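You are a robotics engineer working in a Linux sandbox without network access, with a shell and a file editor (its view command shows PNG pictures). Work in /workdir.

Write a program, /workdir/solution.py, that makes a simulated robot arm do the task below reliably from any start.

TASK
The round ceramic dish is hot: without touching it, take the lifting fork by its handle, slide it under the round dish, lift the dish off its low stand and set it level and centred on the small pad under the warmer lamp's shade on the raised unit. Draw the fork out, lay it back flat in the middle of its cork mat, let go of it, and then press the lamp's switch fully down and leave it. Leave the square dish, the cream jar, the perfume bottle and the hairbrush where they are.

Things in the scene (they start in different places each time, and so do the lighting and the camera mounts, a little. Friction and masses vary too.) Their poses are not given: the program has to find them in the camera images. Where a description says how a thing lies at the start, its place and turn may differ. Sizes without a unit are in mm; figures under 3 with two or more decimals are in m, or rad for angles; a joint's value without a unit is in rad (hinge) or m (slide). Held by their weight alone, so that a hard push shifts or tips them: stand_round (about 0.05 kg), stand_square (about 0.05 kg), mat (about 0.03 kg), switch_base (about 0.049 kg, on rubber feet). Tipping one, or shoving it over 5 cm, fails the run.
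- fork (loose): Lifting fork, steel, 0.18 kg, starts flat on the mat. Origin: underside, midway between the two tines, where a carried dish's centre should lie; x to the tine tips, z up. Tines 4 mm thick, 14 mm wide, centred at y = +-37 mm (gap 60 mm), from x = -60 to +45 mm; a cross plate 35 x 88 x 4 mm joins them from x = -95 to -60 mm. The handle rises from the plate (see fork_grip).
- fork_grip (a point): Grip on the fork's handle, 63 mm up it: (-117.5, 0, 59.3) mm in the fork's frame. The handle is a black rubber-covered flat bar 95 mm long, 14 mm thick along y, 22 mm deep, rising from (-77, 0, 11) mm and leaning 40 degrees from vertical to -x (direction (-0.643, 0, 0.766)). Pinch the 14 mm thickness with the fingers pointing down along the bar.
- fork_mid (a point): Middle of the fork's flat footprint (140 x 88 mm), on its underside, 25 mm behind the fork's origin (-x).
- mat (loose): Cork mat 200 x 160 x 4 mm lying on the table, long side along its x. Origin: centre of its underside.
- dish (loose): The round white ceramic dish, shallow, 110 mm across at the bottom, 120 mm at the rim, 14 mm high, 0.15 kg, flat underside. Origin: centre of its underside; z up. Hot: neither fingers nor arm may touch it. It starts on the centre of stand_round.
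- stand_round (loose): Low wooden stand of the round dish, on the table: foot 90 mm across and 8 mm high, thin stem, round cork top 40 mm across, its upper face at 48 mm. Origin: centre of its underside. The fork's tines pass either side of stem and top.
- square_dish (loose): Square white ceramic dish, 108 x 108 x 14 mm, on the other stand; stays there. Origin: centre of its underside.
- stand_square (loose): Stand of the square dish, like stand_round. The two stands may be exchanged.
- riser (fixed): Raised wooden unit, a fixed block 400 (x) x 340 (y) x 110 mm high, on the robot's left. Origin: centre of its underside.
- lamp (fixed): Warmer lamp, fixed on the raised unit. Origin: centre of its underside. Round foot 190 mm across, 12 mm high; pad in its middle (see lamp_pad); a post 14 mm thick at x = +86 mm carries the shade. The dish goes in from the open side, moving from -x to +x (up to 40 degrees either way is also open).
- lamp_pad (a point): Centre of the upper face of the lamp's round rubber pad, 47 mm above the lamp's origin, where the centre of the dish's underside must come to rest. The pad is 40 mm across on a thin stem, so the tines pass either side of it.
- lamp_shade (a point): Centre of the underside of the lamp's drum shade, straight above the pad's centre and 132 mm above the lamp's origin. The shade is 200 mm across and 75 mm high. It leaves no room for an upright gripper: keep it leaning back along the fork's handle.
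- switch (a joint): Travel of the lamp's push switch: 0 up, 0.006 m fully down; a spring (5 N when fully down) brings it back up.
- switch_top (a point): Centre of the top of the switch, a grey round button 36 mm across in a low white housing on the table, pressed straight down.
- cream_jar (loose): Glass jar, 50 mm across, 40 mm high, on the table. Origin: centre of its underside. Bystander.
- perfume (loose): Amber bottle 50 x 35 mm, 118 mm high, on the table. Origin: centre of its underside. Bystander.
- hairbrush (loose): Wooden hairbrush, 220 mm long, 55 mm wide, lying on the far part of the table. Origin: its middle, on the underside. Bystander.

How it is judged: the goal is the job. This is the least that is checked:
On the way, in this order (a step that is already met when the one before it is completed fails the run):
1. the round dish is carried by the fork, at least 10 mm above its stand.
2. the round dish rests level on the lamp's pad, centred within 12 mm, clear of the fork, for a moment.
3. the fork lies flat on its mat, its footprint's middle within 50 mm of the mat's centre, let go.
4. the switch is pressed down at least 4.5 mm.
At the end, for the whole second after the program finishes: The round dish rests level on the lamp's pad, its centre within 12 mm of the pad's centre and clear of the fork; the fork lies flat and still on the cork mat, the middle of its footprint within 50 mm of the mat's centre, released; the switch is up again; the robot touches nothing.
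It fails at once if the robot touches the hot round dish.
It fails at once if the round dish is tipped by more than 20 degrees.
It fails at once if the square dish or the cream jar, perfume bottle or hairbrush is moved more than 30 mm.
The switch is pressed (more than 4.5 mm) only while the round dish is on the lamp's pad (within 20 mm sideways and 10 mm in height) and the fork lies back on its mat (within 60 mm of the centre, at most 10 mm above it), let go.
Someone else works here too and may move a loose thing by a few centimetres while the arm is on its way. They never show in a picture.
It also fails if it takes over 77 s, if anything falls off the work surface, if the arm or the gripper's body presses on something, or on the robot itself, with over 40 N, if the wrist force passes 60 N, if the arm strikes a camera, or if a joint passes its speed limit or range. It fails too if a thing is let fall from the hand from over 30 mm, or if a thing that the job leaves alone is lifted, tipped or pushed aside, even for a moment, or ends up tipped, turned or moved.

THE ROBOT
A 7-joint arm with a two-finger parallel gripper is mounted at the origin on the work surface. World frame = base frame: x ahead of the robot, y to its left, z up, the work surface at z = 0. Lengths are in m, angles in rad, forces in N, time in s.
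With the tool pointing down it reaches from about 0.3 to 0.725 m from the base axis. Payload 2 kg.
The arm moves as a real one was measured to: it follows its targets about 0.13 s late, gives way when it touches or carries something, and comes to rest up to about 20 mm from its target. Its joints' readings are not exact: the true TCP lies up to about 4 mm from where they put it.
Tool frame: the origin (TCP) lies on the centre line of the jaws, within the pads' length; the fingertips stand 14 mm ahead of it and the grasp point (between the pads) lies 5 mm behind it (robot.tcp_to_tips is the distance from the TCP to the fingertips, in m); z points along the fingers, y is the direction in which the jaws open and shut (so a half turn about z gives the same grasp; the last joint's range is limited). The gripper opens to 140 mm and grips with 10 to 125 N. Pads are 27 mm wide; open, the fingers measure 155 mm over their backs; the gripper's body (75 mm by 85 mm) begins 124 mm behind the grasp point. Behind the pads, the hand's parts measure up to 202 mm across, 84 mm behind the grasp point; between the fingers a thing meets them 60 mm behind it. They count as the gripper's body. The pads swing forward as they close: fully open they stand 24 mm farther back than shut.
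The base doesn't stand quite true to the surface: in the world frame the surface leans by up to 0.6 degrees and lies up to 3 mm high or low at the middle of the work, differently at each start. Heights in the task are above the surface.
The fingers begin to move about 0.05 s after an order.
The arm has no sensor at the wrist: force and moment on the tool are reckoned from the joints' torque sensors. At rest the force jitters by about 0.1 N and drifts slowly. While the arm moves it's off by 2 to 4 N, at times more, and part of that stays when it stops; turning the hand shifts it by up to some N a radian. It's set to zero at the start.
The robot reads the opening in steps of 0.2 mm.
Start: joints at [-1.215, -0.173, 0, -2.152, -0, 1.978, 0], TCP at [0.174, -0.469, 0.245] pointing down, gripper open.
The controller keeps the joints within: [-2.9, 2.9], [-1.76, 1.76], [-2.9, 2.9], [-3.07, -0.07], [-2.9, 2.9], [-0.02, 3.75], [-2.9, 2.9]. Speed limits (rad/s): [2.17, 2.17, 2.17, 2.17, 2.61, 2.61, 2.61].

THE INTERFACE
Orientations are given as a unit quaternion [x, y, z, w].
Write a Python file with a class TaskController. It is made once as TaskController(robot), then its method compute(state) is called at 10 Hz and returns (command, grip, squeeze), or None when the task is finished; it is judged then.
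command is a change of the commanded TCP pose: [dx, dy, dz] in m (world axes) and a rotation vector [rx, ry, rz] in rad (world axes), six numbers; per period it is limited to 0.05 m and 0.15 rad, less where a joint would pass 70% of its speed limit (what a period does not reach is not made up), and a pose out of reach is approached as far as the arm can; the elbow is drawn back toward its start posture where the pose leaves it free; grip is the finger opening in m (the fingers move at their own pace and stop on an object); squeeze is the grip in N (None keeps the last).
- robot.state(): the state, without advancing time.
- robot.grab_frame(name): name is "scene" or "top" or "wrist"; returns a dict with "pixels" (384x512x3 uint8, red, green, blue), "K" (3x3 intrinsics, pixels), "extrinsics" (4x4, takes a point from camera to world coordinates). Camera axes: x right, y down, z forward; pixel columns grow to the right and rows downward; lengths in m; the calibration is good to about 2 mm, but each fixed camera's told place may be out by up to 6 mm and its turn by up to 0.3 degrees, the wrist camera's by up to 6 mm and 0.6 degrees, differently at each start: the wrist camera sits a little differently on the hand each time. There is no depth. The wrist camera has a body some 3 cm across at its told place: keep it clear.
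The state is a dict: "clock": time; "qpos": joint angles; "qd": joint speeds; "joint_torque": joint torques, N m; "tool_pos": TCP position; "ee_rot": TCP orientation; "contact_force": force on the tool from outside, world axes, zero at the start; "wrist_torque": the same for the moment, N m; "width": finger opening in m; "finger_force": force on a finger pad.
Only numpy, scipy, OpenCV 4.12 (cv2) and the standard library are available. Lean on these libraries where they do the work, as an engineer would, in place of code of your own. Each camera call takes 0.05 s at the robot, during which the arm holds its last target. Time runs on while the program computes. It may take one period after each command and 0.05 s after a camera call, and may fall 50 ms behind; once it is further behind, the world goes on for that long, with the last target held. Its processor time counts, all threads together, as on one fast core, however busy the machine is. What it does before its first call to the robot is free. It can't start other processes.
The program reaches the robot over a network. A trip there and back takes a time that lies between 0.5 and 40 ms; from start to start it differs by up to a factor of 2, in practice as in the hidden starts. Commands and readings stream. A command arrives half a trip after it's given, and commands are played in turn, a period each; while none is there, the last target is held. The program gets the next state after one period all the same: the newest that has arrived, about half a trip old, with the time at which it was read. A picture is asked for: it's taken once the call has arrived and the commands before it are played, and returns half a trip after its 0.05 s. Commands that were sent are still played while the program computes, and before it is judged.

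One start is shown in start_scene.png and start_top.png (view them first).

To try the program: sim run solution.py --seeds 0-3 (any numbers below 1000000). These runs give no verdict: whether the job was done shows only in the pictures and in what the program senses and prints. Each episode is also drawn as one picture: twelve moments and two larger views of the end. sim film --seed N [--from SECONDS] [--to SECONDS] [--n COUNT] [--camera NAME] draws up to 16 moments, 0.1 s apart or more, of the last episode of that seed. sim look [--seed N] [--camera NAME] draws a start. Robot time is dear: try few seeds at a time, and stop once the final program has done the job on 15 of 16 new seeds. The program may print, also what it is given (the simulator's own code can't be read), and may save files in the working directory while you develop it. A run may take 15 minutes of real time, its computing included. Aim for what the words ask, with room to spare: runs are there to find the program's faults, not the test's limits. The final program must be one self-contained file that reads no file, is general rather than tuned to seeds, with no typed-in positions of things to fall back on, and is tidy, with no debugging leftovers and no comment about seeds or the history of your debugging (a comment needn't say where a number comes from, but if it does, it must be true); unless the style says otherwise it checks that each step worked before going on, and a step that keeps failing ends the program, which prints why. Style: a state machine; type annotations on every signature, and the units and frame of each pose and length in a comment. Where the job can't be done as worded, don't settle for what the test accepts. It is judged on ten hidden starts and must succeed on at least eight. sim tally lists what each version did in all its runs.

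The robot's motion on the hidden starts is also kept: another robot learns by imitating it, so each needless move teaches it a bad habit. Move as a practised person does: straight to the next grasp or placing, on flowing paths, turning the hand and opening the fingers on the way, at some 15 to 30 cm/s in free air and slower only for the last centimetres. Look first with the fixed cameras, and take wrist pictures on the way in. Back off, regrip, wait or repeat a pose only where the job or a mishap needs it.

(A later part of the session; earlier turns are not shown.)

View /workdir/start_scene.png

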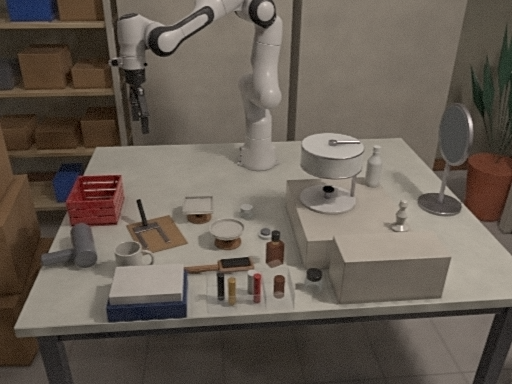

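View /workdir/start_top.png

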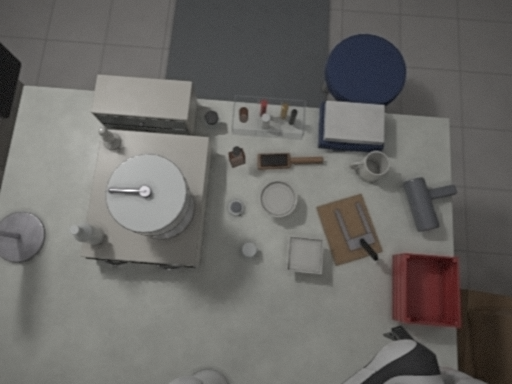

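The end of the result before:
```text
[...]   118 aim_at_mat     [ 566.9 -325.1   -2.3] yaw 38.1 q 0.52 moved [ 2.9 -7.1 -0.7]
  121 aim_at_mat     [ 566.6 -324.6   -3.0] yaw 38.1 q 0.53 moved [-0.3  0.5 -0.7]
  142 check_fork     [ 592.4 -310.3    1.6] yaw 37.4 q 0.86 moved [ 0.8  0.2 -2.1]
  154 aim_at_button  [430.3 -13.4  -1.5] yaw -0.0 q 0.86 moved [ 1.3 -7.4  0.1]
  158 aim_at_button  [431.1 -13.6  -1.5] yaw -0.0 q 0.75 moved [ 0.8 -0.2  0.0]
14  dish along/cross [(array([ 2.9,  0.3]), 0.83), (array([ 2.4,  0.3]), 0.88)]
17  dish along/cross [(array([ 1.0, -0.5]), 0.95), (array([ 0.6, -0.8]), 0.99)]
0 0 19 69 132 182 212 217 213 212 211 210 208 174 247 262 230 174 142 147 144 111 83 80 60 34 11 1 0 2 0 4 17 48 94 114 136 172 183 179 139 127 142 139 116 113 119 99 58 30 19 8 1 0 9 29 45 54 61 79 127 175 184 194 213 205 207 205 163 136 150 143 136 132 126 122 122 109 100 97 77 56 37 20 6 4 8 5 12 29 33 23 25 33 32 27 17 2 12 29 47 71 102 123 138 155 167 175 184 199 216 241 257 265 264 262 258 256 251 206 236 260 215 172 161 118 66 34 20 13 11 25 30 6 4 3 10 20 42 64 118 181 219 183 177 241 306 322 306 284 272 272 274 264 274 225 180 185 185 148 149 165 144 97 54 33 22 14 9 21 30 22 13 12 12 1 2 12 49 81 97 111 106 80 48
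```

```bash
cd /workdir; python3 - <<'E'
s=open('solution.py').read()
def rep(a,b):
    global s
    assert s.count(a)==1,(s.count(a),a);s=s.replace(a,b)
def cut(a,b,new):
    global s
    i=s.index(a);j=s.index(b,i);s=s[:i]+new+s[j:]
rep("(-0.21, -0.12, -0.05)]\n        if not (yield from self.travel(route, looks, HANDLE_GATE)):","(-0.19, -0.095, -0.035)]\n        if not (yield from self.travel(route, looks, 0.055)):")
cut("        bystanders = scene.bystanders()","        inside = heading(scene.dish",'''        self.choose_way_under()
''')
rep('''        if clearance(outside, inside, bystanders) < 0.003:
            raise Failure("there is no free way under the dish")
        obstacles = np.vstack([bystanders,''','''        obstacles = np.vstack([scene.bystanders(),''')
rep('''    def fork_over_pad(self)''','''    def choose_way_under(self) -> None:
        """Pick the fork's yaw under the dish: clear of the bystanders, and toward the lamp."""
        scene, bystanders = self.scene, self.scene.bystanders()
        yaws = yaw_of(scene.fork) + np.radians(np.arange(-60, 91, 5))
        self.way_in = best_way_in(self.fork_reference(), scene.dish, yaws, DISH_GATE, yaw_of(scene.lamp),
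                                  bystanders)
        inside = heading(scene.dish, self.way_in)
        if clearance(inside @ pose(x=-DISH_GATE), inside, bystanders) < 0.003:
            raise Failure("there is no free way under the dish")

    def fork_over_pad(self)''')
rep('''        self.scene.dish = dish
        return heading''','''        moved, self.scene.dish = apart(dish, self.scene.dish), dish
        if moved > 0.02:
            self.choose_way_under()
        return heading''')
rep("np.linalg.norm((wanted - shift)[:2]) > 0.015","size(wanted - shift) > 0.018")
rep("pending = np.linalg.norm((wanted - shift)[:3])","pending = size(wanted - shift)")
rep('''def apart(''','''LEVER = np.array([1, 1, 1, 0.2, 0.2, 0.2])      # m per m and m per rad, to weigh turns against shifts


def size(change: Array) -> float:
    """How large a shift (m) and rotation vector (rad) are together (m)."""
    return float(np.linalg.norm(change * LEVER))


def apart(''')
rep("            scale = np.array([1, 1, 1, 0.2, 0.2, 0.2])          # m per m, m per rad\n","")
s=s.replace("* scale","* LEVER").replace("/ scale","/ LEVER")
open('solution.py','w').write(s)
E
cat -n solution.py | sed -n '1,420p'
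```

```bash
cd /workdir; cat -n solution.py | sed -n '420,1000p' | cut -c4-
```

```text
     1	"""Carry a hot dish to the warmer lamp on a lifting fork, lay the fork back and press the switch.
     2	
     3	The fixed cameras find everything first; wrist pictures taken on the way in correct each approach.
     4	
     5	Lengths are in m, angles in rad, forces in N and times in s.  A pose is a 4x4 matrix that takes
     6	points from a thing's own frame to the world (robot base) frame, unless its comment names another.
     7	"""
     8	from __future__ import annotations
     9	
    10	from collections import Counter
    11	from collections.abc import Callable, Generator, Sequence
    12	from dataclasses import dataclass
    13	from enum import Enum, auto
    14	from functools import cached_property
    15	from typing import Any, NamedTuple
    16	
    17	import cv2
    18	import numpy as np
    19	from scipy.interpolate import make_interp_spline
    20	from scipy.ndimage import correlate1d, uniform_filter1d
    21	from scipy.optimize import least_squares
    22	from scipy.spatial.transform import Rotation
    23	
    24	cv2.setNumThreads(1)
    25	
    26	Array = np.ndarray
    27	
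    28	# ------------------------------------------------------------------------------------------------
    29	# Poses
    30	# ------------------------------------------------------------------------------------------------
    31	
    32	
    33	def pose(x: float = 0.0, y: float = 0.0, z: float = 0.0, yaw: float = 0.0) -> Array:
    34	    """A level pose: shift (m) and turn about z (rad), in the frame it is applied in."""
    35	    c, s = np.cos(yaw), np.sin(yaw)
    36	    return np.array([[c, -s, 0, x], [s, c, 0, y], [0, 0, 1, z], [0, 0, 0, 1.0]])
    37	
    38	
    39	def yaw_of(frame: Array) -> float:
    40	    """Heading of a pose's x axis (rad, world)."""
    41	    return float(np.arctan2(frame[1, 0], frame[0, 0]))
    42	
    43	
    44	def wrap(angle: Array | float) -> Array | float:
    45	    """The same angle within -pi..pi (rad)."""
    46	    return (angle + np.pi) % (2 * np.pi) - np.pi
    47	
    48	
    49	def transform(frame: Array, points: Array) -> Array:
    50	    """Points (m) taken from a pose's own frame to its parent frame."""
    51	    return points @ frame[:3, :3].T + frame[:3, 3]
    52	
    53	
    54	def difference(to: Array, origin: Array) -> Array:
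    55	    """Shift (m) and rotation vector (rad), in world axes, that lead from one pose to another."""
    56	    turn = Rotation.from_matrix(to[:3, :3] @ origin[:3, :3].T).as_rotvec()
    57	    return np.r_[to[:3, 3] - origin[:3, 3], turn]
    58	
    59	
    60	def displaced(origin: Array, change: Array) -> Array:
    61	    """A pose after a shift (m) and a rotation vector (rad), both in world axes."""
    62	    result = origin.copy()
    63	    result[:3, 3] += change[:3]
    64	    result[:3, :3] = Rotation.from_rotvec(change[3:]).as_matrix() @ origin[:3, :3]
    65	    return result
    66	
    67	
    68	LEVER = np.array([1, 1, 1, 0.2, 0.2, 0.2])      # m per m and m per rad, to weigh turns against shifts
    69	
    70	
    71	def size(change: Array) -> float:
    72	    """How large a shift (m) and rotation vector (rad) are together (m)."""
    73	    return float(np.linalg.norm(change * LEVER))
    74	
    75	
    76	def apart(a: Array, b: Array) -> float:
    77	    """Horizontal distance between two poses (m)."""
    78	    return float(np.linalg.norm(a[:2, 3] - b[:2, 3]))
    79	
    80	
    81	# ------------------------------------------------------------------------------------------------
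    82	# Vision: find a thing's outline on a level plane, then fit its edges in the picture
    83	# ------------------------------------------------------------------------------------------------
    84	
    85	
    86	class Picture:
    87	    """One camera frame; `camera` is the camera's pose (m, world)."""
    88	
    89	    def __init__(self, pixels: Array, intrinsics: Array, camera: Array) -> None:
    90	        self.rgb = pixels.astype(np.float32)
    91	        self.intrinsics = intrinsics
    92	        self.camera = camera
    93	        self.projection = intrinsics @ np.linalg.inv(camera)[:3]
    94	
    95	    @cached_property
    96	    def light(self) -> Array:
    97	        """Log brightness, in which an edge is as strong in shadow as in full light."""
    98	        return np.log(self.rgb @ np.ones(3, np.float32) + 30)
    99	
   100	    @cached_property
   101	    def colour(self) -> Array:
   102	        """Saturation: about 0 on grey and white, 0.15 or more on wood and red."""
   103	        red, green, blue = cv2.split(self.rgb)
   104	        return np.abs(red - blue) / (red + green + blue + 30)
   105	
   106	    @cached_property
   107	    def brown(self) -> Array:
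   108	        """About 0.3 on cork and wood, 0 on grey, white and red."""
   109	        red, green, blue = cv2.split(self.rgb)
   110	        return np.clip(4 * np.minimum(red - green, green - blue) / (red + green + blue + 30), 0, 0.3)
   111	
   112	    def relative_to(self, frame: Array) -> Picture:
   113	        """The same picture with `frame` (m, world) standing in for the world frame."""
   114	        return Picture(self.rgb, self.intrinsics, np.linalg.inv(frame) @ self.camera)
   115	
   116	    def project(self, points: Array) -> Array:
   117	        """Pixel column and row of points (m, world)."""
   118	        rays = points @ self.projection[:, :3].T + self.projection[:, 3]
   119	        return rays[:, :2] / np.maximum(rays[:, 2:], 1e-3)
   120	
   121	    def plan_view(self, channel: str, corner: Array, cells: Array, cell: float) -> Array:
   122	        """A channel redrawn on a level grid of `cell` (m) from `corner` (m, world); NaN if unseen."""
   123	        grid = np.array([[cell, 0, corner[0]], [0, cell, corner[1]], [0, 0, corner[2]], [0, 0, 1]])
   124	        return cv2.warpPerspective(getattr(self, channel), self.projection @ grid, tuple(cells),
   125	                                   flags=cv2.WARP_INVERSE_MAP | cv2.INTER_LINEAR, borderValue=np.nan)
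   126	
   127	
   128	class Edge(Enum):
   129	    """How a channel changes across an outline, going outward."""
   130	    RISING = auto()
   131	    FALLING = auto()
   132	    EITHER = auto()
   133	    RIDGE = auto()
   134	    VALLEY = auto()
   135	
   136	
   137	@dataclass(frozen=True)
   138	class Outline:
   139	    """The outline of an upright prism, in its thing's frame (m)."""
   140	    sides: Array            # x, y of each side's two ends, counter-clockwise
   141	    bottom: float
   142	    top: float
   143	    channel: str            # the Picture channel that shows it
   144	    edge: Edge
   145	
   146	    @cached_property
   147	    def samples(self) -> tuple[Array, Array]:
   148	        """Points (m) on the top edge about 2 mm apart, and their outward normals."""
   149	        points, normals = [], []
   150	        for a, b in self.sides:
   151	            length = np.linalg.norm(b - a)
   152	            count = max(1, round(length / 0.002))
   153	            points += [[*(a + (b - a) * (i + 0.5) / count), self.top] for i in range(count)]
   154	            normals += [[(b - a)[1] / length, (a - b)[0] / length, 0.0]] * count
   155	        return np.array(points), np.array(normals)
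   156	
   157	    def silhouette(self, eye: Array) -> tuple[Array, Array]:
   158	        """The samples seen from `eye` (m, thing's frame): sides that face it end at the bottom."""
   159	        points, normals = self.samples
   160	        facing = np.sum((eye - points) * normals, axis=1) > 0
   161	        return np.c_[points[:, :2], np.where(facing, self.bottom, self.top)], normals
   162	
   163	
   164	def polygon(corners: Array) -> Array:
   165	    """The sides that join corners (m) into a ring."""
   166	    return np.stack([corners, np.roll(corners, -1, axis=0)], axis=1)
   167	
   168	
   169	def circle(radius: float) -> Array:
   170	    """Sides of a circle about the origin (m)."""
   171	    angles = np.linspace(0, 2 * np.pi, 72, endpoint=False)
   172	    return polygon(radius * np.c_[np.cos(angles), np.sin(angles)])
   173	
   174	
   175	def rectangle(length: float, width: float) -> Array:
   176	    """Sides of a rectangle about the origin (m)."""
   177	    return polygon(np.array([[1, 1], [-1, 1], [-1, -1], [1, -1]]) * [length / 2, width / 2])
   178	
   179	
   180	FAINT_SLOPE = 0.012     # change of a channel per grid cell at which an edge counts half
   181	FAINT_EDGE = 0.02       # filter response below which no edge is taken as seen
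   182	EDGE_NOISE = 0.1        # pixels by which an outline's edges are off on the whole
   183	EDGE_SWELL = 0.5        # pixels by which glare and blur make an outline look larger or smaller
   184	
   185	
   186	class Grid:
   187	    """Level places at which a thing's origin is sought: +-`half` (m) in x and y about a pose."""
   188	
   189	    def __init__(self, centre: Array, half: float | tuple[float, float], cell: float = 0.003) -> None:
   190	        steps = np.rint(np.broadcast_to(half, 2) / cell).astype(int)
   191	        self.cell = cell                                            # m
   192	        self.counts = 2 * steps + 1
   193	        self.corner = centre[:3, 3] - np.r_[steps, 0] * cell        # m, world
   194	        self.x, self.y = np.meshgrid(*(self.corner[i] + cell * np.arange(self.counts[i]) for i in (0, 1)))
   195	
   196	    def distance(self, place: Array) -> Array:
   197	        """Horizontal distance of each cell from a pose (m)."""
   198	        return np.hypot(self.x - place[0, 3], self.y - place[1, 3])
   199	
   200	    def match(self, picture: Picture, outline: Outline, yaws: Sequence[float] = (0.0,)) -> Array:
   201	        """How well the picture's edges follow the outline (-1..1), for each yaw and cell."""
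   202	        points, normals = outline.samples
   203	        pad = int(np.linalg.norm(points[:, :2], axis=1).max() / self.cell) + 2
   204	        corner = self.corner + [-pad * self.cell, -pad * self.cell, outline.top]
   205	        view = picture.plan_view(outline.channel, corner, self.counts + 2 * pad, self.cell)
   206	        view = cv2.GaussianBlur(view, (5, 5), 0.7)
   207	        # Directions are written as complex numbers; squaring one drops its sign.
   208	        if outline.edge in (Edge.RIDGE, Edge.VALLEY):
   209	            xx, yy, xy = (cv2.Sobel(view, -1, *order) for order in ((2, 0), (0, 2), (1, 1)))
   210	            field, power = (xx - yy + 2j * xy) / 4, 2
   211	        else:
   212	            field, power = (cv2.Sobel(view, -1, 1, 0) + 1j * cv2.Sobel(view, -1, 0, 1)) / 8, 1
   213	        field = np.nan_to_num(field)
   214	        field /= np.hypot(np.abs(field), FAINT_SLOPE)
   215	        if outline.edge is Edge.EITHER:
   216	            field, power = field ** 2, 2
   217	        field = np.dstack([field.real, field.imag]).astype(np.float32)
   218	        sign = -1 if outline.edge in (Edge.FALLING, Edge.RIDGE) else 1
   219	        scores = []
   220	        for yaw in yaws:
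   221	            cells = np.rint(transform(pose(yaw=yaw), points) / self.cell).astype(int) + pad
   222	            ways = sign * (normals @ [1, 1j, 0] * np.exp(1j * yaw)) ** power / len(points)
   223	            template = np.zeros((2 * pad + 1, 2 * pad + 1, 2), np.float32)
   224	            np.add.at(template, (cells[:, 1], cells[:, 0]), np.c_[ways.real, ways.imag])
   225	            scores.append(cv2.matchTemplate(field, template, cv2.TM_CCORR))
   226	        return np.array(scores)
   227	
   228	    def match_loosely(self, picture: Picture, outline: Outline, yaws: Sequence[float] = (0.0,)) -> Array:
   229	        """The match of a second, slanting camera, which is least sure along its line of sight."""
   230	        slack = 0.009 + 0.018 * np.abs(picture.camera[:2, 2])       # m, along world x and y
   231	        window = np.ones(2 * np.rint(slack[::-1] / self.cell).astype(int) + 1)
   232	        return np.array([cv2.dilate(layer, window) for layer in self.match(picture, outline, yaws)])
   233	
   234	    def clutter(self, picture: Picture, height: float) -> Array:
   235	        """How far the surroundings of each cell, at `height` (m), are from plain grey or white."""
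   236	        light, colour, brown = (
   237	            np.nan_to_num(picture.plan_view(channel, self.corner + [0, 0, height], self.counts, self.cell))
   238	            for channel in ("light", "colour", "brown"))
   239	        dark = np.maximum(np.median(light) - 0.8 - light, 0)
   240	        size = round(0.06 / self.cell) | 1
   241	        return cv2.blur(10 * np.maximum(colour - 0.04, 0) + 10 * brown + 2 * dark, (size, size))
   242	
   243	    def best(self, scores: Array, yaws: Sequence[float] = (0.0,)) -> tuple[Array, float]:
   244	        """The pose (m, world) with the highest score, and that score."""
   245	        turn, row, column = np.unravel_index(np.argmax(scores), scores.shape)
   246	        place = pose(self.x[row, column], self.y[row, column], self.corner[2], yaws[turn])
   247	        return place, float(scores[turn, row, column])
   248	
   249	
   250	def trace(picture: Picture, outline: Outline, frame: Array, swell: float, reach: float) -> tuple[Array, ...]:
   251	    """Look up to `reach` pixels across an outline at `frame` (m, world) for its true edge.
   252	
   253	    The outline is taken to look `swell` pixels larger all round than it is.
   254	    Returns the points in view (m, thing's frame), their outward directions in the picture, the
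   255	    pixel at which the edge lies beside each, and whether one was seen.
   256	    """
   257	    points, normals = outline.silhouette(transform(np.linalg.inv(frame), picture.camera[:3, 3]))
   258	    pixels = picture.project(transform(frame, points))
   259	    along = picture.project(transform(frame, points + 1e-3 * np.cross([0, 0, 1], normals))) - pixels
   260	    outward = np.c_[-along[:, 1], along[:, 0]] / (np.linalg.norm(along, axis=1)[:, None] + 1e-9)
   261	    inside = np.all((pixels > 4) & (pixels < np.array(picture.rgb.shape[1::-1]) - 5), axis=1)
   262	    points, pixels, outward = points[inside], (pixels + swell * outward)[inside], outward[inside]
   263	    if not inside.any():
   264	        return points, outward, pixels, inside[inside]
   265	    offsets = np.arange(-reach - 3, reach + 3.1, 0.25)
   266	    where = (pixels[:, None] + offsets[:, None] * outward[:, None]).astype(np.float32)
   267	    profile = cv2.remap(getattr(picture, outline.channel), where, None, cv2.INTER_LINEAR,
   268	                        borderMode=cv2.BORDER_REPLICATE)
   269	    u = np.arange(-12, 13) * 0.25 / 0.8
   270	    kernel = (1 - u * u if outline.edge in (Edge.RIDGE, Edge.VALLEY) else u) * np.exp(-u * u / 2)
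   271	    response = correlate1d(profile, 2 * (kernel - kernel.mean()) / np.abs(kernel).sum(), axis=1)
   272	    if outline.edge in (Edge.FALLING, Edge.VALLEY):
   273	        response = -response
   274	    elif outline.edge is Edge.EITHER:
   275	        response = np.abs(response)
   276	    peaks = (response >= np.roll(response, 1, axis=1)) & (response > np.roll(response, -1, axis=1))
   277	    merit = np.where(peaks & (np.abs(offsets) <= reach) & (response > FAINT_EDGE), response, 0)
   278	    merit = np.sqrt(merit) * np.exp(-(offsets / reach) ** 2)
   279	    found = pixels + offsets[merit.argmax(axis=1), None] * outward
   280	    return points, outward, found, merit.max(axis=1) > 0
   281	
   282	
   283	def fit(picture: Picture, outline: Outline, guess: Array, height_doubt: float) -> tuple[Array, float]:
   284	    """Refine a level pose (m, world) whose height is known to about `height_doubt` (m).
   285	
   286	    Also returns the share of the outline in view that lies on edges in the picture.
   287	    """
   288	    doubt = np.array([0.02, 0.02, height_doubt, 0.1, EDGE_SWELL])   # x, y, z (m), yaw (rad), swell (pixels)
   289	    change = np.zeros(5)
   290	    for reach in (4.0, 2.5, 1.5):
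   291	        points, outward, found, seen = trace(picture, outline, guess @ pose(*change[:4]), change[4], reach)
   292	        if seen.sum() < 20:
   293	            return guess, 0.0
   294	        weights = seen / (EDGE_NOISE * np.sqrt(seen.sum()))
   295	
   296	        def misses(trial: Array) -> Array:
   297	            pixels = picture.project(transform(guess @ pose(*trial[:4]), points))
   298	            return np.sum((pixels - found) * outward, axis=1) + trial[4]
   299	
   300	        def residuals(trial: Array) -> Array:
   301	            miss = misses(trial)
   302	            return np.r_[weights * miss / np.hypot(1, miss / (0.5 * reach)), trial / doubt]
   303	
   304	        change = least_squares(residuals, change, x_scale=doubt, method="lm", xtol=1e-3, ftol=1e-3).x
   305	    return guess @ pose(*change[:4]), float(np.mean(seen & (np.abs(misses(change)) < 0.8)))
   306	
   307	
   308	def locate(picture: Picture, outline: Outline, guess: Array, half: float, turn: float = 0.0,
   309	           cell: float = 0.002, height_doubt: float = 0.002) -> tuple[Array, float]:
   310	    """Search +-`half` (m) and +-`turn` (rad) about a level pose (m, world), then `fit`."""
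   311	    passes = [(half, cell, turn, 9), (2 * cell, cell / 2, turn / 4, 7)] if turn else [(half, cell, 0.0, 1)]
   312	    for span, step, swing, count in passes:
   313	        grid, yaws = Grid(guess, span, step), yaw_of(guess) + np.linspace(-swing, swing, count)
   314	        guess, _ = grid.best(grid.match(picture, outline, yaws), yaws)
   315	    return fit(picture, outline, guess, height_doubt)
   316	
   317	
   318	# ------------------------------------------------------------------------------------------------
   319	# The things (m, each in its own frame; heights from its origin)
   320	# ------------------------------------------------------------------------------------------------
   321	
   322	MAT_TOP = 0.004
   323	TINE_TOP = 0.004
   324	STAND_TOP = 0.048
   325	PAD_TOP = 0.047
   326	RISER_TOP = 0.110
   327	BUTTON_TOP = 0.022      # estimated by touch
   328	FORK_MID_X = -0.025
   329	
   330	MAT = Outline(rectangle(0.199, 0.159), 0.0, MAT_TOP, "brown", Edge.FALLING)
   331	FORK = Outline(polygon(np.array([[45, 44], [-95, 44], [-95, -44], [45, -44], [45, -30], [-60, -30],
   332	                                 [-60, 30], [45, 30]]) / 1000), 0.0, TINE_TOP, "brown", Edge.RISING)
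   333	DISH_RIM = Outline(circle(0.0575), 0.014, 0.014, "light", Edge.RIDGE)
   334	DISH_WALL = Outline(circle(0.0515), 0.010, 0.010, "light", Edge.VALLEY)
   335	SHADED_DISH = Outline(circle(0.057), 0.014, 0.014, "light", Edge.RISING)
   336	SQUARE_RIM = Outline(rectangle(0.106, 0.106), 0.014, 0.014, "light", Edge.EITHER)
   337	SQUARE_WALL = Outline(rectangle(0.093, 0.093), 0.010, 0.010, "light", Edge.VALLEY)
   338	# A stand's foot, in the frame of the dish on it.
   339	STAND_FOOT = Outline(circle(0.045), -STAND_TOP, 0.004 - STAND_TOP, "brown", Edge.FALLING)
   340	JAR_LID = Outline(circle(0.023), 0.040, 0.040, "light", Edge.FALLING)
   341	JAR_EDGE = Outline(circle(0.027), 0.040, 0.040, "light", Edge.VALLEY)
   342	BUTTON = Outline(circle(0.0175), 0.013, BUTTON_TOP, "light", Edge.RISING)
   343	HOUSING = Outline(circle(0.023), 0.013, 0.013, "light", Edge.RIDGE)
   344	LAMP_PAD = Outline(circle(0.020), PAD_TOP - 0.003, PAD_TOP, "light", Edge.RISING)
   345	SHADE_TOP = Outline(circle(0.099), 0.207, 0.207, "light", Edge.FALLING)
   346	SHADE_BAND = Outline(circle(0.102), 0.207, 0.207, "light", Edge.VALLEY)
   347	# The edges of the wide open fingertips that face the wrist camera.  Their frame, TIPS (m, tool
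   348	# frame), has z pointing back along the fingers and lies where pictures show them on average.
   349	FINGERTIPS = Outline(np.array([[[-13.5, 77], [-13.5, 70]], [[-13.5, 70], [13.5, 70]],
   350	                               [[13.5, -70], [-13.5, -70]], [[-13.5, -70], [-13.5, -77]]]) / 1000,
   351	                     0.0, 0.0, "light", Edge.RISING)
   352	FLIP = np.diag([1.0, -1.0, -1.0, 1.0])      # half a turn about x
   353	TIPS = pose(x=0.0016, z=-0.0137) @ FLIP
   354	
   355	REACH = 0.78            # m from the base axis, beyond which nothing is sought
   356	
   357	
   358	class Failure(Exception):
   359	    """The job cannot go on; the message says why."""
   360	
   361	
   362	@dataclass
   363	class Scene:
   364	    """Where things are (m, world)."""
   365	    mat: Array
   366	    fork: Array
   367	    dish: Array
   368	    square: Array
   369	    jar: Array
   370	    switch: Array       # on the table, under the button
   371	    lamp: Array
   372	    pad_from_front: Array   # the bare pad's top where the front camera, with its own error, puts it
   373	
   374	    def bystanders(self) -> Array:
   375	        """Points (m, world) round the things that stand about as high as the fork slides."""
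   376	        return np.vstack([transform(self.square, SQUARE_RIM.samples[0]),
   377	                          transform(self.jar, JAR_EDGE.samples[0]),
   378	                          transform(self.switch, BUTTON.samples[0])])
   379	
   380	
   381	def survey(top: Picture, front: Picture) -> Scene:
   382	    """Find everything in the pictures of the two fixed cameras."""
   383	    def area(height: float, cell: float = 0.003) -> Grid:
   384	        return Grid(pose(x=REACH / 2, z=height), (REACH / 2, REACH * 0.85), cell)
   385	
   386	    def pick(name: str, grid: Grid, scores: Array, least: float, yaws: Sequence[float] = (0.0,),
   387	             taken: Sequence[tuple[Array, float]] = ()) -> Array:
   388	        free = grid.distance(pose()) < REACH
   389	        for place, radius in taken:
   390	            free &= grid.distance(place) > radius
   391	        place, score = grid.best(scores * free, yaws)
   392	        if score < least:
   393	            raise Failure(f"the fixed cameras do not show the {name}")
   394	        return place
   395	
   396	    grid = area(RISER_TOP, 0.004)
   397	    lamp = pick("lamp", grid, grid.match(top, SHADE_BAND) + 0.5 * grid.match(top, SHADE_TOP)
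   398	                + 0.5 * grid.match_loosely(front, LAMP_PAD), 0.8)
   399	    seen, share = locate(front, LAMP_PAD, lamp, 0.04, height_doubt=0.0001)
   400	    if share < 0.4:
   401	        raise Failure("the front camera does not show the lamp's pad")
   402	    lamp = lamp @ pose(yaw=post_direction(top, lamp))
   403	
   404	    grid, yaws = area(0.0, 0.006), np.radians(np.arange(-90, 90, 6))
   405	    mat = pick("mat", grid, grid.match(top, MAT, yaws), 0.5, yaws)
   406	    grid, yaws = Grid(mat @ pose(z=MAT_TOP), 0.09), np.radians(np.arange(-180, 180, 6))
   407	    fork = pick("fork", grid, grid.match(top, FORK, yaws), 0.5, yaws)
   408	
   409	    grid, yaws = area(STAND_TOP), np.radians(np.arange(0, 90, 9))
   410	    on_stand = 0.5 * grid.match_loosely(front, STAND_FOOT) - grid.clutter(top, DISH_RIM.top)
   411	    taken = [(lamp, 0.18), (mat, 0.09)]
   412	    dish = pick("round dish", grid, grid.match(top, DISH_WALL) + 0.5 * grid.match(top, DISH_RIM)
   413	                + on_stand, 0.8, taken=taken)
   414	    square = pick("square dish", grid, grid.match(top, SQUARE_RIM, yaws) + on_stand
   415	                  + 0.5 * grid.match(top, SQUARE_WALL, yaws)
   416	                  + 0.5 * grid.match_loosely(front, SQUARE_RIM, yaws), 0.5, yaws, [*taken, (dish, 0.10)])
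   417	
   418	    grid = area(0.0)
   419	    clutter = grid.clutter(top, 0.03)
   420	    taken = [(lamp, 0.16), (mat, 0.09), (dish, 0.06), (square, 0.06)]
```

```text
420	    taken = [(lamp, 0.16), (mat, 0.09), (dish, 0.06), (square, 0.06)]
421	    switch = pick("switch", grid, grid.match(top, BUTTON) + 0.5 * grid.match(top, HOUSING)
422	                  + 0.3 * grid.match_loosely(front, BUTTON) - clutter, 0.9, taken=taken)
423	    jar = pick("cream jar", grid, grid.match(top, JAR_LID) + grid.match(top, JAR_EDGE) - clutter, 0.5,
424	               taken=[*taken, (switch, 0.045)])
425	    return Scene(mat, fork, dish, square, jar, switch, lamp, seen @ pose(z=PAD_TOP))
426	
427	
428	def post_direction(top: Picture, lamp: Array) -> float:
429	    """Heading (rad, world) of the lamp's x axis: the bar on its shade leads to the post."""
430	    yaws = np.radians(np.arange(-180, 180, 3))
431	    bar = np.array([[radius, 0, SHADE_TOP.top + 0.015] for radius in np.linspace(0.03, 0.075, 12)])
432	    pixels = np.array([top.project(transform(lamp @ pose(yaw=yaw), bar)) for yaw in yaws])
433	    light = cv2.remap(top.light, pixels.astype(np.float32), None, cv2.INTER_LINEAR)
434	    contrast = np.abs(light - np.roll(light, 2, axis=0)).mean(axis=1)
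435	    return float(yaws[np.argmax(uniform_filter1d(contrast, 7, mode="wrap")) - 1])
436	
437	
438	# ------------------------------------------------------------------------------------------------
439	# Motion: smooth paths, and a servo that keeps the soft arm on them
440	# ------------------------------------------------------------------------------------------------
441	
442	PERIOD = 0.1            # s
443	PICTURE_HOLD = 0.07     # s for which a camera call holds the commands up
444	TURN_RATE = 1.0         # rad/s
445	# The arm's links as modified Denavit-Hartenberg rows: a (m), d (m), alpha (rad).
446	LINKS = ((0, 0.333, 0), (0, 0, -np.pi / 2), (0, 0.316, np.pi / 2), (0.0825, 0, np.pi / 2),
447	         (-0.0825, 0.384, -np.pi / 2), (0, 0, np.pi / 2), (0.088, 0, np.pi / 2))
448	WRIST_TO_TCP = 0.340    # m, along the tool's z
449	WRIST_TO_FLANGE = 0.107  # m, likewise
450	# The arm is drawn to its target as by springs and dampers at each joint and at the flange.
451	# This model of it agrees with logged motion to about 3 mm.
452	JOINT_SPRING = np.diag([40.0, 30, 50, 25, 35, 25, 10])              # N m/rad
453	JOINT_DAMPER = np.diag([5.5, 8.2, 6.9, 6.9, 4.1, 2.7, 1.4])         # N m s/rad
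454	JOINT_FRICTION = np.array([1.0, 1.6, 1.0, 1.15, 1.1, 0.6, 0.45])    # N m
455	JOINT_INERTIA = 0.14                                                # kg m^2
456	FLANGE_SPRING = np.diag([560.0] * 3 + [26.0] * 3)                   # N/m, N m/rad
457	FLANGE_DAMPER = np.diag([62.0] * 3 + [4.0] * 3)                     # N s/m, N m s/rad
458	ELBOW_MASS, FOREARM_MASS, FLANGE_MASS = 13.0, 4.5, 2.6              # kg
459	
460	
461	class Waypoint(NamedTuple):
462	    pose: Array             # of the tool (m, world)
463	    speed: float            # m/s on the way to it
464	    rounding: float = 0.0   # m before and after it over which its corner is cut
465	
466	
467	def timed_path(start: Array, route: Sequence[Waypoint]) -> Array:
468	    """One row per period from rest to rest: the tool's `difference` from the route's last pose."""
469	    knots = [difference(frame, route[-1].pose) for frame in (start, *(w.pose for w in route))]
470	    points, speeds = [knots[0]], []
471	    for before, corner, after, way, onward in zip(knots, knots[1:], knots[2:], route, route[1:]):
472	        entry, leave = (corner + (end - corner) * min(0.5, way.rounding / (np.linalg.norm((end - corner)[:3]) + 1e-9))
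473	                        for end in (before, after))
474	        for t in np.linspace(0, 1, 9):
475	            points.append((1 - t) ** 2 * entry + 2 * t * (1 - t) * corner + t ** 2 * leave)
476	            speeds.append((1 - t) * way.speed + t * onward.speed)
477	    steps = np.diff([*points, knots[-1]], axis=0)
478	    spans = np.maximum(np.linalg.norm(steps[:, :3], axis=1) / [*speeds, route[-1].speed],
479	                       np.linalg.norm(steps[:, 3:], axis=1) / TURN_RATE)
480	    times = np.r_[0, np.cumsum(spans + 1e-6)]
481	    ticks = np.linspace(0, times[-1], int(np.ceil(times[-1] / PERIOD)) + 1)
482	    path = make_interp_spline(times, [*points, knots[-1]], k=1)(ticks)
483	    return correlate1d(np.pad(path, ((2, 2), (0, 0)), "edge"), np.array([1, 2, 2, 2, 1]) / 8, axis=0, mode="nearest")
484	
485	
486	def joint_frames(joints: Array) -> Array:
487	    """The pose of each joint (m, world; z is its axis) at these angles (rad)."""
488	    frames = [np.eye(4)]
489	    for (a, d, alpha), angle in zip(LINKS, joints):
490	        link = displaced(np.eye(4), np.array([a, 0, 0, alpha, 0, 0]))
491	        frames.append(frames[-1] @ link @ pose(z=d, yaw=angle))
492	    return np.array(frames[1:])
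493	
494	
495	def jacobian(frames: Array, place: Array) -> Array:
496	    """Shift (m) and turn (rad) in world axes, per rad of each joint, of a pose that these carry."""
497	    axes = frames[:, :3, 2]
498	    columns = np.c_[np.cross(axes, place[:3, 3] - frames[:, :3, 3]), axes].T
499	    return np.pad(columns, ((0, 0), (0, len(LINKS) - len(frames))))
500	
501	
502	class Arm:
503	    """Turns a reference pose into commands that lead it by as much as the arm will trail."""
504	
505	    def __init__(self, state: dict[str, Any]) -> None:
506	        self.sense(state)
507	        self.reference = self.tool.copy()       # where the tool is to go next (m, world)
508	        self.span = PERIOD                      # s that it has to get there
509	        self.last_span = PERIOD
510	        self.errors = [np.zeros(6)] * 2         # the last two tracking errors (m, rad, world)
511	        self.recent = [self.tool.copy()] * 2    # the two references before it, oldest first
512	        self.target = self.tool.copy()          # the pose commanded so far (m, world)
513	        self.trim = np.zeros(6)                 # summed error, added to commands (m, rad, world)
514	        self.touching = False                   # while True, errors are not summed
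515	
516	    def sense(self, state: dict[str, Any]) -> None:
517	        self.state = state
518	        self.tool = np.eye(4)                   # as the joints tell it (m, world)
519	        self.tool[:3, :3] = Rotation.from_quat(state["ee_rot"]).as_matrix()
520	        self.tool[:3, 3] = state["tool_pos"]
521	
522	    def error(self) -> float:
523	        """Distance of the tool from its reference (m)."""
524	        return float(np.linalg.norm(self.reference[:3, 3] - self.tool[:3, 3]))
525	
526	    def command(self) -> Array:
527	        """The change of the commanded pose for this period (m, rad, world axes)."""
528	        last, due = self.recent
529	        before = difference(due, last) / self.last_span
530	        after = difference(self.reference, due) / self.span
531	        lead = self.lead((before + after) / 2, (after - before) * 2 / (self.span + self.last_span))
532	        change = difference(displaced(due, lead + self.feedback(last, before)), self.target)
533	        change /= max(1.0, np.linalg.norm(change[:3]) / 0.05, np.linalg.norm(change[3:]) / 0.15)
534	        self.recent, self.target = [due, self.reference.copy()], displaced(self.target, change)
535	        self.last_span, self.span = self.span, PERIOD
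536	        return change
537	
538	    def feedback(self, expected: Array, velocity: Array) -> Array:
539	        """PID correction (m, rad, world) toward the pose (m, world) the tool should have reached."""
540	        if not self.touching:
541	            # Error along the path is mostly a matter of timing, and is left alone.
542	            error, way = difference(expected, self.tool) * LEVER, velocity * LEVER
543	            error = (error - way * (way @ error) / (way @ way + 0.03 ** 2)) / LEVER
544	            self.errors = [self.errors[1], error]
545	            self.trim = np.clip(self.trim + 0.22 * error, -0.03 / LEVER, 0.03 / LEVER)
546	        return self.trim + 0.35 * self.errors[1] + 0.3 * (self.errors[1] - self.errors[0])
547	
548	    def lead(self, velocity: Array, acceleration: Array) -> Array:
549	        """How far the target must be ahead for the tool to move so (m, rad and s, world axes)."""
550	        frames = joint_frames(self.state["qpos"])
551	        tool, flange = jacobian(frames, self.tool), jacobian(frames, frames[6] @ pose(z=WRIST_TO_FLANGE))
552	        lumps = ((ELBOW_MASS, jacobian(frames[:3], frames[3])), (FOREARM_MASS, jacobian(frames[:4], frames[4])),
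553	                 (FLANGE_MASS, flange))
554	        inertia = JOINT_INERTIA * np.eye(7) + sum(mass * rows[:3].T @ rows[:3] for mass, rows in lumps)
555	        rates, rate_changes = (np.linalg.pinv(tool, rcond=0.02) @ np.c_[velocity, acceleration]).T
556	        torque = (JOINT_FRICTION * np.tanh(rates / 0.015) + inertia @ rate_changes
557	                  + (JOINT_DAMPER + flange.T @ FLANGE_DAMPER @ flange) @ rates)
558	        return tool @ np.linalg.solve(JOINT_SPRING + flange.T @ FLANGE_SPRING @ flange, torque)
559	
560	
561	# ------------------------------------------------------------------------------------------------
562	# Planning
563	# ------------------------------------------------------------------------------------------------
564	
565	# The tool on the handle (m, fork frame): fingers down along the bar, wrist camera above them,
566	# and the TCP 5 mm past the grip point.
567	GRASP = displaced(pose(x=-0.1175, z=0.0593), np.array([0, 0, 0, 0, np.radians(140), 0])) @ pose(z=0.005)
568	
569	FREE, LADEN, NEAR, CREEP = 0.28, 0.22, 0.13, 0.045      # m/s
570	HANDLE_GATE = 0.075     # m back along the handle, where the fingertips are clear of its end
571	DISH_GATE = 0.130       # m from the dish's centre, where the tines are clear of its rim
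572	LAMP_GATE = 0.180       # m from the pad, where the wrist camera still sees it under the shade
573	DISH_DROP = 0.018       # m of the fork's underside below the dish's while it slides in or out
574	PAD_GAP = 0.011         # m of the dish above the pad on the way in
575	OVER_DISHES = 0.100     # m above the table, for the fork's underside
576	OVER_BOTTLE = 0.160     # likewise
577	OPENING = 0.060         # m between the fingers as they pass the handle
578	SQUEEZE = 100.0         # N
579	
580	
581	def at_height(frame: Array, z: float) -> Array:
582	    """A pose moved straight up or down to height `z` (m, world)."""
583	    return pose(z=z - frame[2, 3]) @ frame
584	
585	
586	def heading(frame: Array, yaw: float) -> Array:
587	    """A level pose at the same place (m, world) with another yaw (rad)."""
588	    return pose(*frame[:3, 3], yaw)
589	
590	
591	def clearance(start: Array, end: Array, points: Array) -> float:
592	    """Least gap (m), seen from above, from points to the fork moving between two poses (m, world)."""
593	    change, gaps = difference(end, start), []
594	    for share in np.linspace(0, 1, 8):
595	        x, y, _ = transform(np.linalg.inv(displaced(start, share * change)), points).T
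596	        gaps.append(np.hypot(np.maximum(np.abs(x + 0.040) - 0.085, 0), np.maximum(np.abs(y) - 0.044, 0)).min())
597	    return float(min(gaps))
598	
599	
600	def strain(fork: Array) -> float:
601	    """How far (m) a fork pose (m, world) puts the wrist outside its easy range from the base."""
602	    radius = apart(fork @ GRASP @ pose(z=-WRIST_TO_TCP), pose())
603	    return max(0.36 - radius, radius - 0.69, 0.0)
604	
605	
606	def best_way_in(start: Array, target: Array, yaws: Array, gate: float, onward: float,
607	                obstacles: Array | None = None) -> float:
608	    """The yaw (rad) at which to bring the fork from `start` to `target` (m, world).
609	
610	    It comes in straight over the last `gate` (m), and turns to the yaw `onward` afterwards.
611	    """
612	    def cost(yaw: float) -> float:
613	        inside = heading(target, yaw)
614	        outside = inside @ pose(x=-gate)
615	        turning = (yaw - yaw_of(start)) ** 2 + (yaw - onward) ** 2
616	        gap = 1.0 if obstacles is None else clearance(outside, inside, obstacles)
617	        return (apart(start, outside) + 0.05 * turning + 80 * max(strain(inside), strain(outside)) ** 2
618	                + 500 * max(0.04 - gap, 0.0) ** 2 + 200 * max(0.012 - gap, 0.0))
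619	
620	    return float(min(yaws, key=cost))
621	
622	
623	# ------------------------------------------------------------------------------------------------
624	# The state machine
625	# ------------------------------------------------------------------------------------------------
626	
627	
628	class State(Enum):
629	    SURVEY = auto()
630	    REACH_FORK = auto()
631	    GRIP_FORK = auto()
632	    SLIDE_UNDER = auto()
633	    CARRY_DISH = auto()
634	    SET_DISH_DOWN = auto()
635	    CHECK_DISH = auto()
636	    RETURN_FORK = auto()
637	    LAY_FORK_DOWN = auto()
638	    REACH_SWITCH = auto()
639	    PRESS_SWITCH = auto()
640	    DONE = auto()
641	
642	
643	class Look(NamedTuple):
644	    """A wrist picture taken during a move."""
645	    where: float                        # m along the path; if negative, m before its end
646	    aim: Callable[[], Array | None]     # gives the move's last tool pose anew, or None if unseen
647	
648	
649	# Each state is a generator that yields once per period and returns the next state.
650	Step = Generator[None, None, State]
651	Move = Generator[None, None, bool]
652	TRIES = 3
653	
654	
655	class TaskController:
656	    def __init__(self, robot: Any) -> None:
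657	        self.robot = robot
658	        self.arm = Arm(robot.state())
659	        self.opening = 0.140                        # m
660	        self.scene: Scene
661	        self.told_mount = np.eye(4)                 # wrist camera as told (m, tool frame)
662	        self.mount = np.eye(4)                      # and as measured (m, tool frame)
663	        self.hold = GRASP                           # the tool in the fork's frame (m)
664	        self.load: Array | None = None              # the carried dish in the fork's frame (m)
665	        self.table = 0.0                            # height of the surface at the mat (m, world)
666	        self.way_in = 0.0                           # the fork's yaw at the dish or the lamp (rad)
667	        self.pad_seen = False                       # whether the wrist camera saw both pad and load
668	        self.fork_checked = False                   # whether it has been seen back on the mat
669	        self.tries: Counter[State] = Counter()
670	        self.machine = self.run()
671	
672	    def compute(self, state: dict[str, Any]) -> tuple[Array, float, float] | None:
673	        self.arm.sense(state)
674	        try:
675	            next(self.machine)
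676	        except StopIteration:
677	            return None
678	        return self.arm.command(), self.opening, SQUEEZE
679	
680	    def run(self) -> Generator[None, None, None]:
681	        handlers: dict[State, Callable[[], Step]] = {
682	            State.SURVEY: self.look_around, State.REACH_FORK: self.reach_fork,
683	            State.GRIP_FORK: self.grip_fork, State.SLIDE_UNDER: self.slide_under,
< truncated lines 265-333 >
...lf) -> Step:
753	        """Bring the tines under the dish from a side that is free."""
754	        scene, start = self.scene, self.fork_reference()
755	        self.choose_way_under()
756	        inside = heading(scene.dish, self.way_in) @ pose(z=-DISH_DROP)
757	        outside = inside @ pose(x=-DISH_GATE)
758	        obstacles = np.vstack([scene.bystanders(), transform(scene.dish, DISH_RIM.samples[0])])
759	        if clearance(start, outside, obstacles) > 0.02:
760	            way = [(at_height(start, inside[2, 3] + 0.005), NEAR, 0.03), (outside, LADEN, 0.04)]
761	        else:
762	            way = [(at_height(start, OVER_DISHES), LADEN, 0.04),
763	                   (at_height(outside, OVER_DISHES), FREE, 0.04), (outside, LADEN, 0.025)]
764	        way += [(inside @ pose(x=-0.015), NEAR, 0.0), (inside, CREEP, 0.0)]
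765	        looks = [Look(where, self.aim_under_dish) for where in (-0.22, -0.135, -0.075, -0.02)]
766	        if not (yield from self.travel(self.fork_route(way), looks, 0.07)):
767	            back = max(0.0, DISH_GATE - apart(self.fork_reference(), scene.dish))
768	            yield from self.travel(self.fork_route([(self.fork_reference() @ pose(x=-back), NEAR, 0.0)]))
769	            return self.retry(State.SLIDE_UNDER, "the dish moved or was not seen")
770	        yield from self.settle()
771	        return State.CARRY_DISH
772	
773	    def carry_dish(self) -> Step:
774	        """Lift the dish, swing it to the lamp's open side and bring it in over the pad."""
775	        scene, start = self.scene, self.fork_reference()
776	        yaws = yaw_of(scene.lamp) + np.radians(np.arange(-25, 26, 5))
777	        self.way_in = best_way_in(start, scene.lamp, yaws, LAMP_GATE, yaw_of(scene.fork))
778	        inside = self.fork_over_pad()
779	        way, looks = [], []
780	        if start[2, 3] < OVER_DISHES:
781	            way = [(start @ pose(z=DISH_DROP + 0.004), CREEP, 0.0),
782	                   (at_height(start, inside[2, 3]), LADEN, 0.05)]
783	            looks = [Look(0.06, self.aim_by_load)]
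784	        way += [(inside @ pose(x=-LAMP_GATE), LADEN, 0.06), (inside @ pose(x=-0.02), NEAR, 0.0),
785	                (inside, CREEP, 0.0)]
786	        looks += [Look(-0.20, self.aim_at_pad), Look(-0.06, self.aim_at_shade)]
787	        if not (yield from self.travel(self.fork_route(way), looks, 0.07)):
788	            yield from self.travel(self.fork_route([(self.fork_over_pad() @ pose(x=-LAMP_GATE), NEAR, 0.0)]))
789	            return self.retry(State.CARRY_DISH, "the dish on the fork or the lamp's pad was not seen")
790	        yield from self.settle()
791	        return State.SET_DISH_DOWN
792	
793	    def set_dish_down(self) -> Step:
794	        """Lower the tines past the pad, which takes the dish off them."""
795	        below = self.fork_reference() @ pose(z=TINE_TOP - PAD_GAP - DISH_DROP)
796	        yield from self.travel(self.fork_route([(below, 0.035, 0.0)]))
797	        if self.arm.error() > 0.008:
798	            yield from self.settle()
799	        if self.arm.error() > 0.008:
800	            raise Failure("the fork is held up under the dish")
801	        return State.CHECK_DISH
802	
803	    def check_dish(self) -> Step:
804	        """Compare the dish with the pad in the front camera, and lift it again if it is off."""
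805	        picture, pad = self.fixed_picture("scene"), self.scene.pad_from_front
806	        dish, share = locate(picture, SHADED_DISH, pad, 0.025, height_doubt=0.0001)
807	        if share < 0.3:
808	            yield
809	            return self.retry(State.CHECK_DISH, "the dish is not seen on the pad")
810	        # Only across its line of sight does that camera measure well; the wrist camera saw the rest.
811	        across = np.cross([0, 0, 1], pad[:3, 3] - picture.camera[:3, 3])
812	        across /= np.linalg.norm(across)
813	        miss = across @ (dish - pad)[:3, 3]         # m
814	        if abs(miss) < 0.007:
815	            return State.RETURN_FORK
816	        again = self.retry(State.SET_DISH_DOWN, f"the dish is {1000 * abs(miss):.0f} mm off centre")
817	        self.scene.lamp = pose(*-miss * across) @ self.scene.lamp
818	        over = self.fork_over_pad()
819	        yield from self.travel(self.fork_route([(at_height(self.fork_reference(), over[2, 3]), CREEP, 0.0),
820	                                                (over, CREEP, 0.0)]))
821	        yield from self.settle()
822	        return again
823	
824	    def return_fork(self) -> Step:
825	        """Draw the fork out and bring it back over the middle of its mat."""
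826	        start, goal = self.fork_reference(), self.fork_over_mat()
827	        way = []
828	        if apart(start, self.scene.lamp) < DISH_GATE:
829	            clear = at_height(start @ pose(x=-LAMP_GATE), OVER_BOTTLE)
830	            way = [(start @ pose(x=-0.02), 0.08, 0.0), (start @ pose(x=-0.12), 0.16, 0.02), (clear, LADEN, 0.06)]
831	        way += [(at_height(goal, OVER_DISHES + 0.02), FREE, 0.06), (goal @ pose(z=0.015), LADEN, 0.0),
832	                (goal, CREEP, 0.0)]
833	        looks = [Look(where, self.aim_at_mat) for where in (-0.17, -0.08)]
834	        if not (yield from self.travel(self.fork_route(way), looks, 0.04)):
835	            yield from self.travel(self.fork_route([(at_height(self.fork_reference(), OVER_DISHES), NEAR, 0.0)]))
836	            return self.retry(State.RETURN_FORK, "the mat moved or was not seen")
837	        return State.LAY_FORK_DOWN
838	
839	    def lay_fork_down(self) -> Step:
840	        """Lower the fork until the mat takes its weight, then let go."""
841	        if not (yield from self.push_down(2.0, 0.025)):
842	            raise Failure("the fork did not meet the mat")
843	        self.scene.fork = self.arm.tool @ np.linalg.inv(self.hold)
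844	        self.opening, self.arm.touching = OPENING, True
845	        if not (yield from self.wait_until(lambda: self.arm.state["width"] > 0.025, 1.0)):
846	            raise Failure("the fingers did not open")
847	        self.arm.touching = False
848	        return State.REACH_SWITCH
849	
850	    def reach_switch(self) -> Step:
851	        """Slide off the handle, check the fork, and come down over the button, fingers closing."""
852	        start, goal = self.arm.reference, self.tool_over_button()
853	        route, looks = [], []
854	        if not self.fork_checked:
855	            route = [Waypoint(start @ pose(z=-HANDLE_GATE - 0.04), LADEN, 0.04)]
856	            looks = [Look(0.05, self.check_fork)]
857	        route += [Waypoint(at_height(goal, OVER_BOTTLE), FREE, 0.07),
858	                  Waypoint(pose(z=0.02) @ goal, 0.17), Waypoint(goal, CREEP)]
859	        looks += [Look(-0.20, self.aim_at_button), Look(-0.10, self.aim_and_close)]
860	        if not (yield from self.travel(route, looks, 0.06)):
861	            self.opening = OPENING
862	            yield from self.travel([Waypoint(at_height(self.arm.reference, OVER_BOTTLE), NEAR)])
863	            return self.retry(State.REACH_SWITCH, "the switch moved or was not seen")
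864	        if not self.fork_checked:
865	            raise Failure("the fork was not seen lying in the middle of its mat")
866	        return State.PRESS_SWITCH
867	
868	    def press_switch(self) -> Step:
869	        """Press until the force is well past the spring's 5 N, so the button is at its stop."""
870	        pressed = yield from self.push_down(8.0, 0.035)
871	        bottom = self.arm.tool[2, 3] - self.robot.tcp_to_tips - self.scene.switch[2, 3]    # m above the table
872	        yield from self.travel([Waypoint(pose(z=0.07) @ self.arm.reference, NEAR)])
873	        if not pressed or bottom > BUTTON_TOP + 0.005:
874	            return self.retry(State.REACH_SWITCH, "the button did not go down to its stop")
875	        return State.DONE
876	
877	    # ---- Moves ----
878	
879	    def travel(self, route: Sequence[Waypoint], looks: Sequence[Look] = (), gate: float = 0.0) -> Move:
880	        """Follow a route, easing it over to where each look on the way puts its end.
881	
882	        A large correction is finished before the last `gate` (m).  Gives False, part way, if one
883	        comes later than that or if two looks in a row see nothing.
884	        """
885	        goal, path = route[-1].pose, timed_path(self.arm.reference, route)
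886	        ticks = np.arange(len(path))
887	        spline = make_interp_spline(ticks, path, k=1)
888	        along = np.r_[0, np.cumsum(np.linalg.norm(np.diff(path[:, :3], axis=0), axis=1))]     # m
889	        due = [(look.where if look.where >= 0 else along[-1] + look.where, look.aim) for look in looks]
890	        wanted = easing = shift = np.zeros(6)       # corrections of the goal (m, rad, world)
891	        tick, pace, unseen, pending, aim = 0.0, 1.0, 0, 0.0, None
892	        while tick < ticks[-1] or due or aim or pending > 0.001:
893	            left = along[-1] - np.interp(tick, ticks, along)
894	            if aim:
895	                seen, aim = aim(), None
896	                unseen = unseen + 1 if seen is None else 0
897	                wanted = wanted if seen is None else difference(seen, goal)
898	                if unseen > 1 or (left < gate and size(wanted - shift) > 0.018):
899	                    return False
900	            elif due and along[-1] - left >= due[0][0]:
901	                # The path runs on through the hold for the picture, which is taken next period.
902	                aim = due.pop(0)[1]
903	                self.arm.span = PERIOD + PICTURE_HOLD
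904	            easing = easing + 0.55 * (wanted - easing)
905	            shift = shift + 0.55 * (easing - shift)
906	            pending = size(wanted - shift)
907	            pace = np.clip(pace + (-0.34 if pending > 0.010 and left < gate + 0.05 else 0.34), 0, 1)
908	            tick = min(tick + pace * self.arm.span / PERIOD, ticks[-1])
909	            self.arm.reference = displaced(goal, shift) @ np.linalg.inv(goal) @ displaced(goal, spline(tick))
910	            yield
911	        return True
912	
913	    def wait_until(self, condition: Callable[[], bool], limit: float) -> Move:
914	        """Hold still until the condition is met, for at most `limit` (s)."""
915	        for _ in range(round(limit / PERIOD)):
916	            if condition():
917	                return True
918	            yield
919	        return condition()
920	
921	    def settle(self) -> Move:
922	        """Let the arm catch up with its reference."""
923	        return (yield from self.wait_until(lambda: self.arm.error() < 0.003, 0.6))
924	
925	    def push_down(self, force: float, depth: float) -> Move:
926	        """Sink slowly, by at most `depth` (m), until something pushes back with `force` (N)."""
927	        free = self.arm.state["contact_force"][2]
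928	        for _ in range(round(depth / 0.0025)):
929	            self.arm.reference = pose(z=-0.0025) @ self.arm.reference
930	            yield
931	            if self.arm.state["contact_force"][2] - free > force:
932	                return True
933	        return False
934	
935	    # ---- Poses that the moves end at (m, world) ----
936	
937	    def fork_reference(self) -> Array:
938	        """Where the held fork is meant to be now."""
939	        return self.arm.reference @ np.linalg.inv(self.hold)
940	
941	    def fork_route(self, way: Sequence[tuple[Array, float, float]]) -> list[Waypoint]:
942	        """The tool's waypoints for those of the held fork: pose, speed (m/s) and rounding (m)."""
943	        return [Waypoint(fork @ self.hold, speed, rounding) for fork, speed, rounding in way]
944	
945	    def choose_way_under(self) -> None:
946	        """Pick the fork's yaw under the dish: clear of the bystanders, and toward the lamp."""
947	        scene, bystanders = self.scene, self.scene.bystanders()
948	        yaws = yaw_of(scene.fork) + np.radians(np.arange(-60, 91, 5))
949	        self.way_in = best_way_in(self.fork_reference(), scene.dish, yaws, DISH_GATE, yaw_of(scene.lamp),
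950	                                  bystanders)
951	        inside = heading(scene.dish, self.way_in)
952	        if clearance(inside @ pose(x=-DISH_GATE), inside, bystanders) < 0.003:
953	            raise Failure("there is no free way under the dish")
954	
955	    def fork_over_pad(self) -> Array:
956	        load = pose(z=TINE_TOP) if self.load is None else self.load
957	        return heading(self.scene.lamp, self.way_in) @ pose(z=PAD_TOP + PAD_GAP) @ np.linalg.inv(load)
958	
959	    def fork_over_mat(self) -> Array:
960	        turn = wrap(2 * (yaw_of(self.scene.mat) - yaw_of(self.scene.fork))) / 2
961	        middle = heading(self.scene.mat, yaw_of(self.scene.fork) + turn)
962	        return at_height(middle @ pose(x=-FORK_MID_X), self.table + MAT_TOP + 0.005)
963	
964	    def tool_over_button(self) -> Array:
965	        """Pointing down, the jaws slanting to the raised unit and the camera on the far side."""
966	        x, y, z = self.scene.switch[:3, 3]
967	        yaw = np.arctan2(y, x) + np.radians(215)
968	        return pose(x, y, z + BUTTON_TOP + self.robot.tcp_to_tips + 0.005, yaw) @ FLIP
969	
970	    # ---- Pictures ----
971	
972	    def fixed_picture(self, name: str) -> Picture:
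973	        frame = self.robot.grab_frame(name)
974	        return Picture(frame["pixels"], frame["K"], frame["extrinsics"])
975	
976	    def wrist_picture(self) -> tuple[Picture, Array]:
977	        """A picture from the measured mount, and the tool's pose (m, world) when it was taken."""
978	        frame = self.robot.grab_frame("wrist")
979	        tool = frame["extrinsics"] @ np.linalg.inv(self.told_mount)
980	        return Picture(frame["pixels"], frame["K"], tool @ self.mount), tool
981	
982	    def measure_mount(self) -> None:
983	        """Correct the wrist camera's told place by where it sees the open fingertips."""
984	        picture = self.fixed_picture("wrist")
985	        self.told_mount = np.linalg.inv(self.arm.tool) @ picture.camera
986	        picture = picture.relative_to(self.arm.tool @ TIPS)
987	        tips, share = max((locate(picture, FINGERTIPS, pose(z=z), 0.012, cell=0.001, height_doubt=0.005)
988	                           for z in (-0.004, 0.0, 0.004)), key=lambda result: result[1])
989	        if share < 0.5:
990	            raise Failure("the wrist camera does not show the fingertips")
991	        self.mount = TIPS @ np.linalg.inv(tips) @ picture.camera
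992	
993	    def follow_neighbours(self) -> None:
994	        """See from above whether the dish, or what stands near it, has been moved."""
995	        top = self.fixed_picture("top")
996	        for name, outlines in (("dish", (DISH_WALL, DISH_RIM)), ("square", (SQUARE_WALL, SQUARE_RIM)),
997	                               ("jar", (JAR_LID, JAR_EDGE)), ("switch", (BUTTON, HOUSING))):
998	            known = getattr(self.scene, name)
999	            grid, yaws = Grid(known, 0.06), [yaw_of(known)]
000	            scores = sum(grid.match(top, outline, yaws) for outline in outlines)
```

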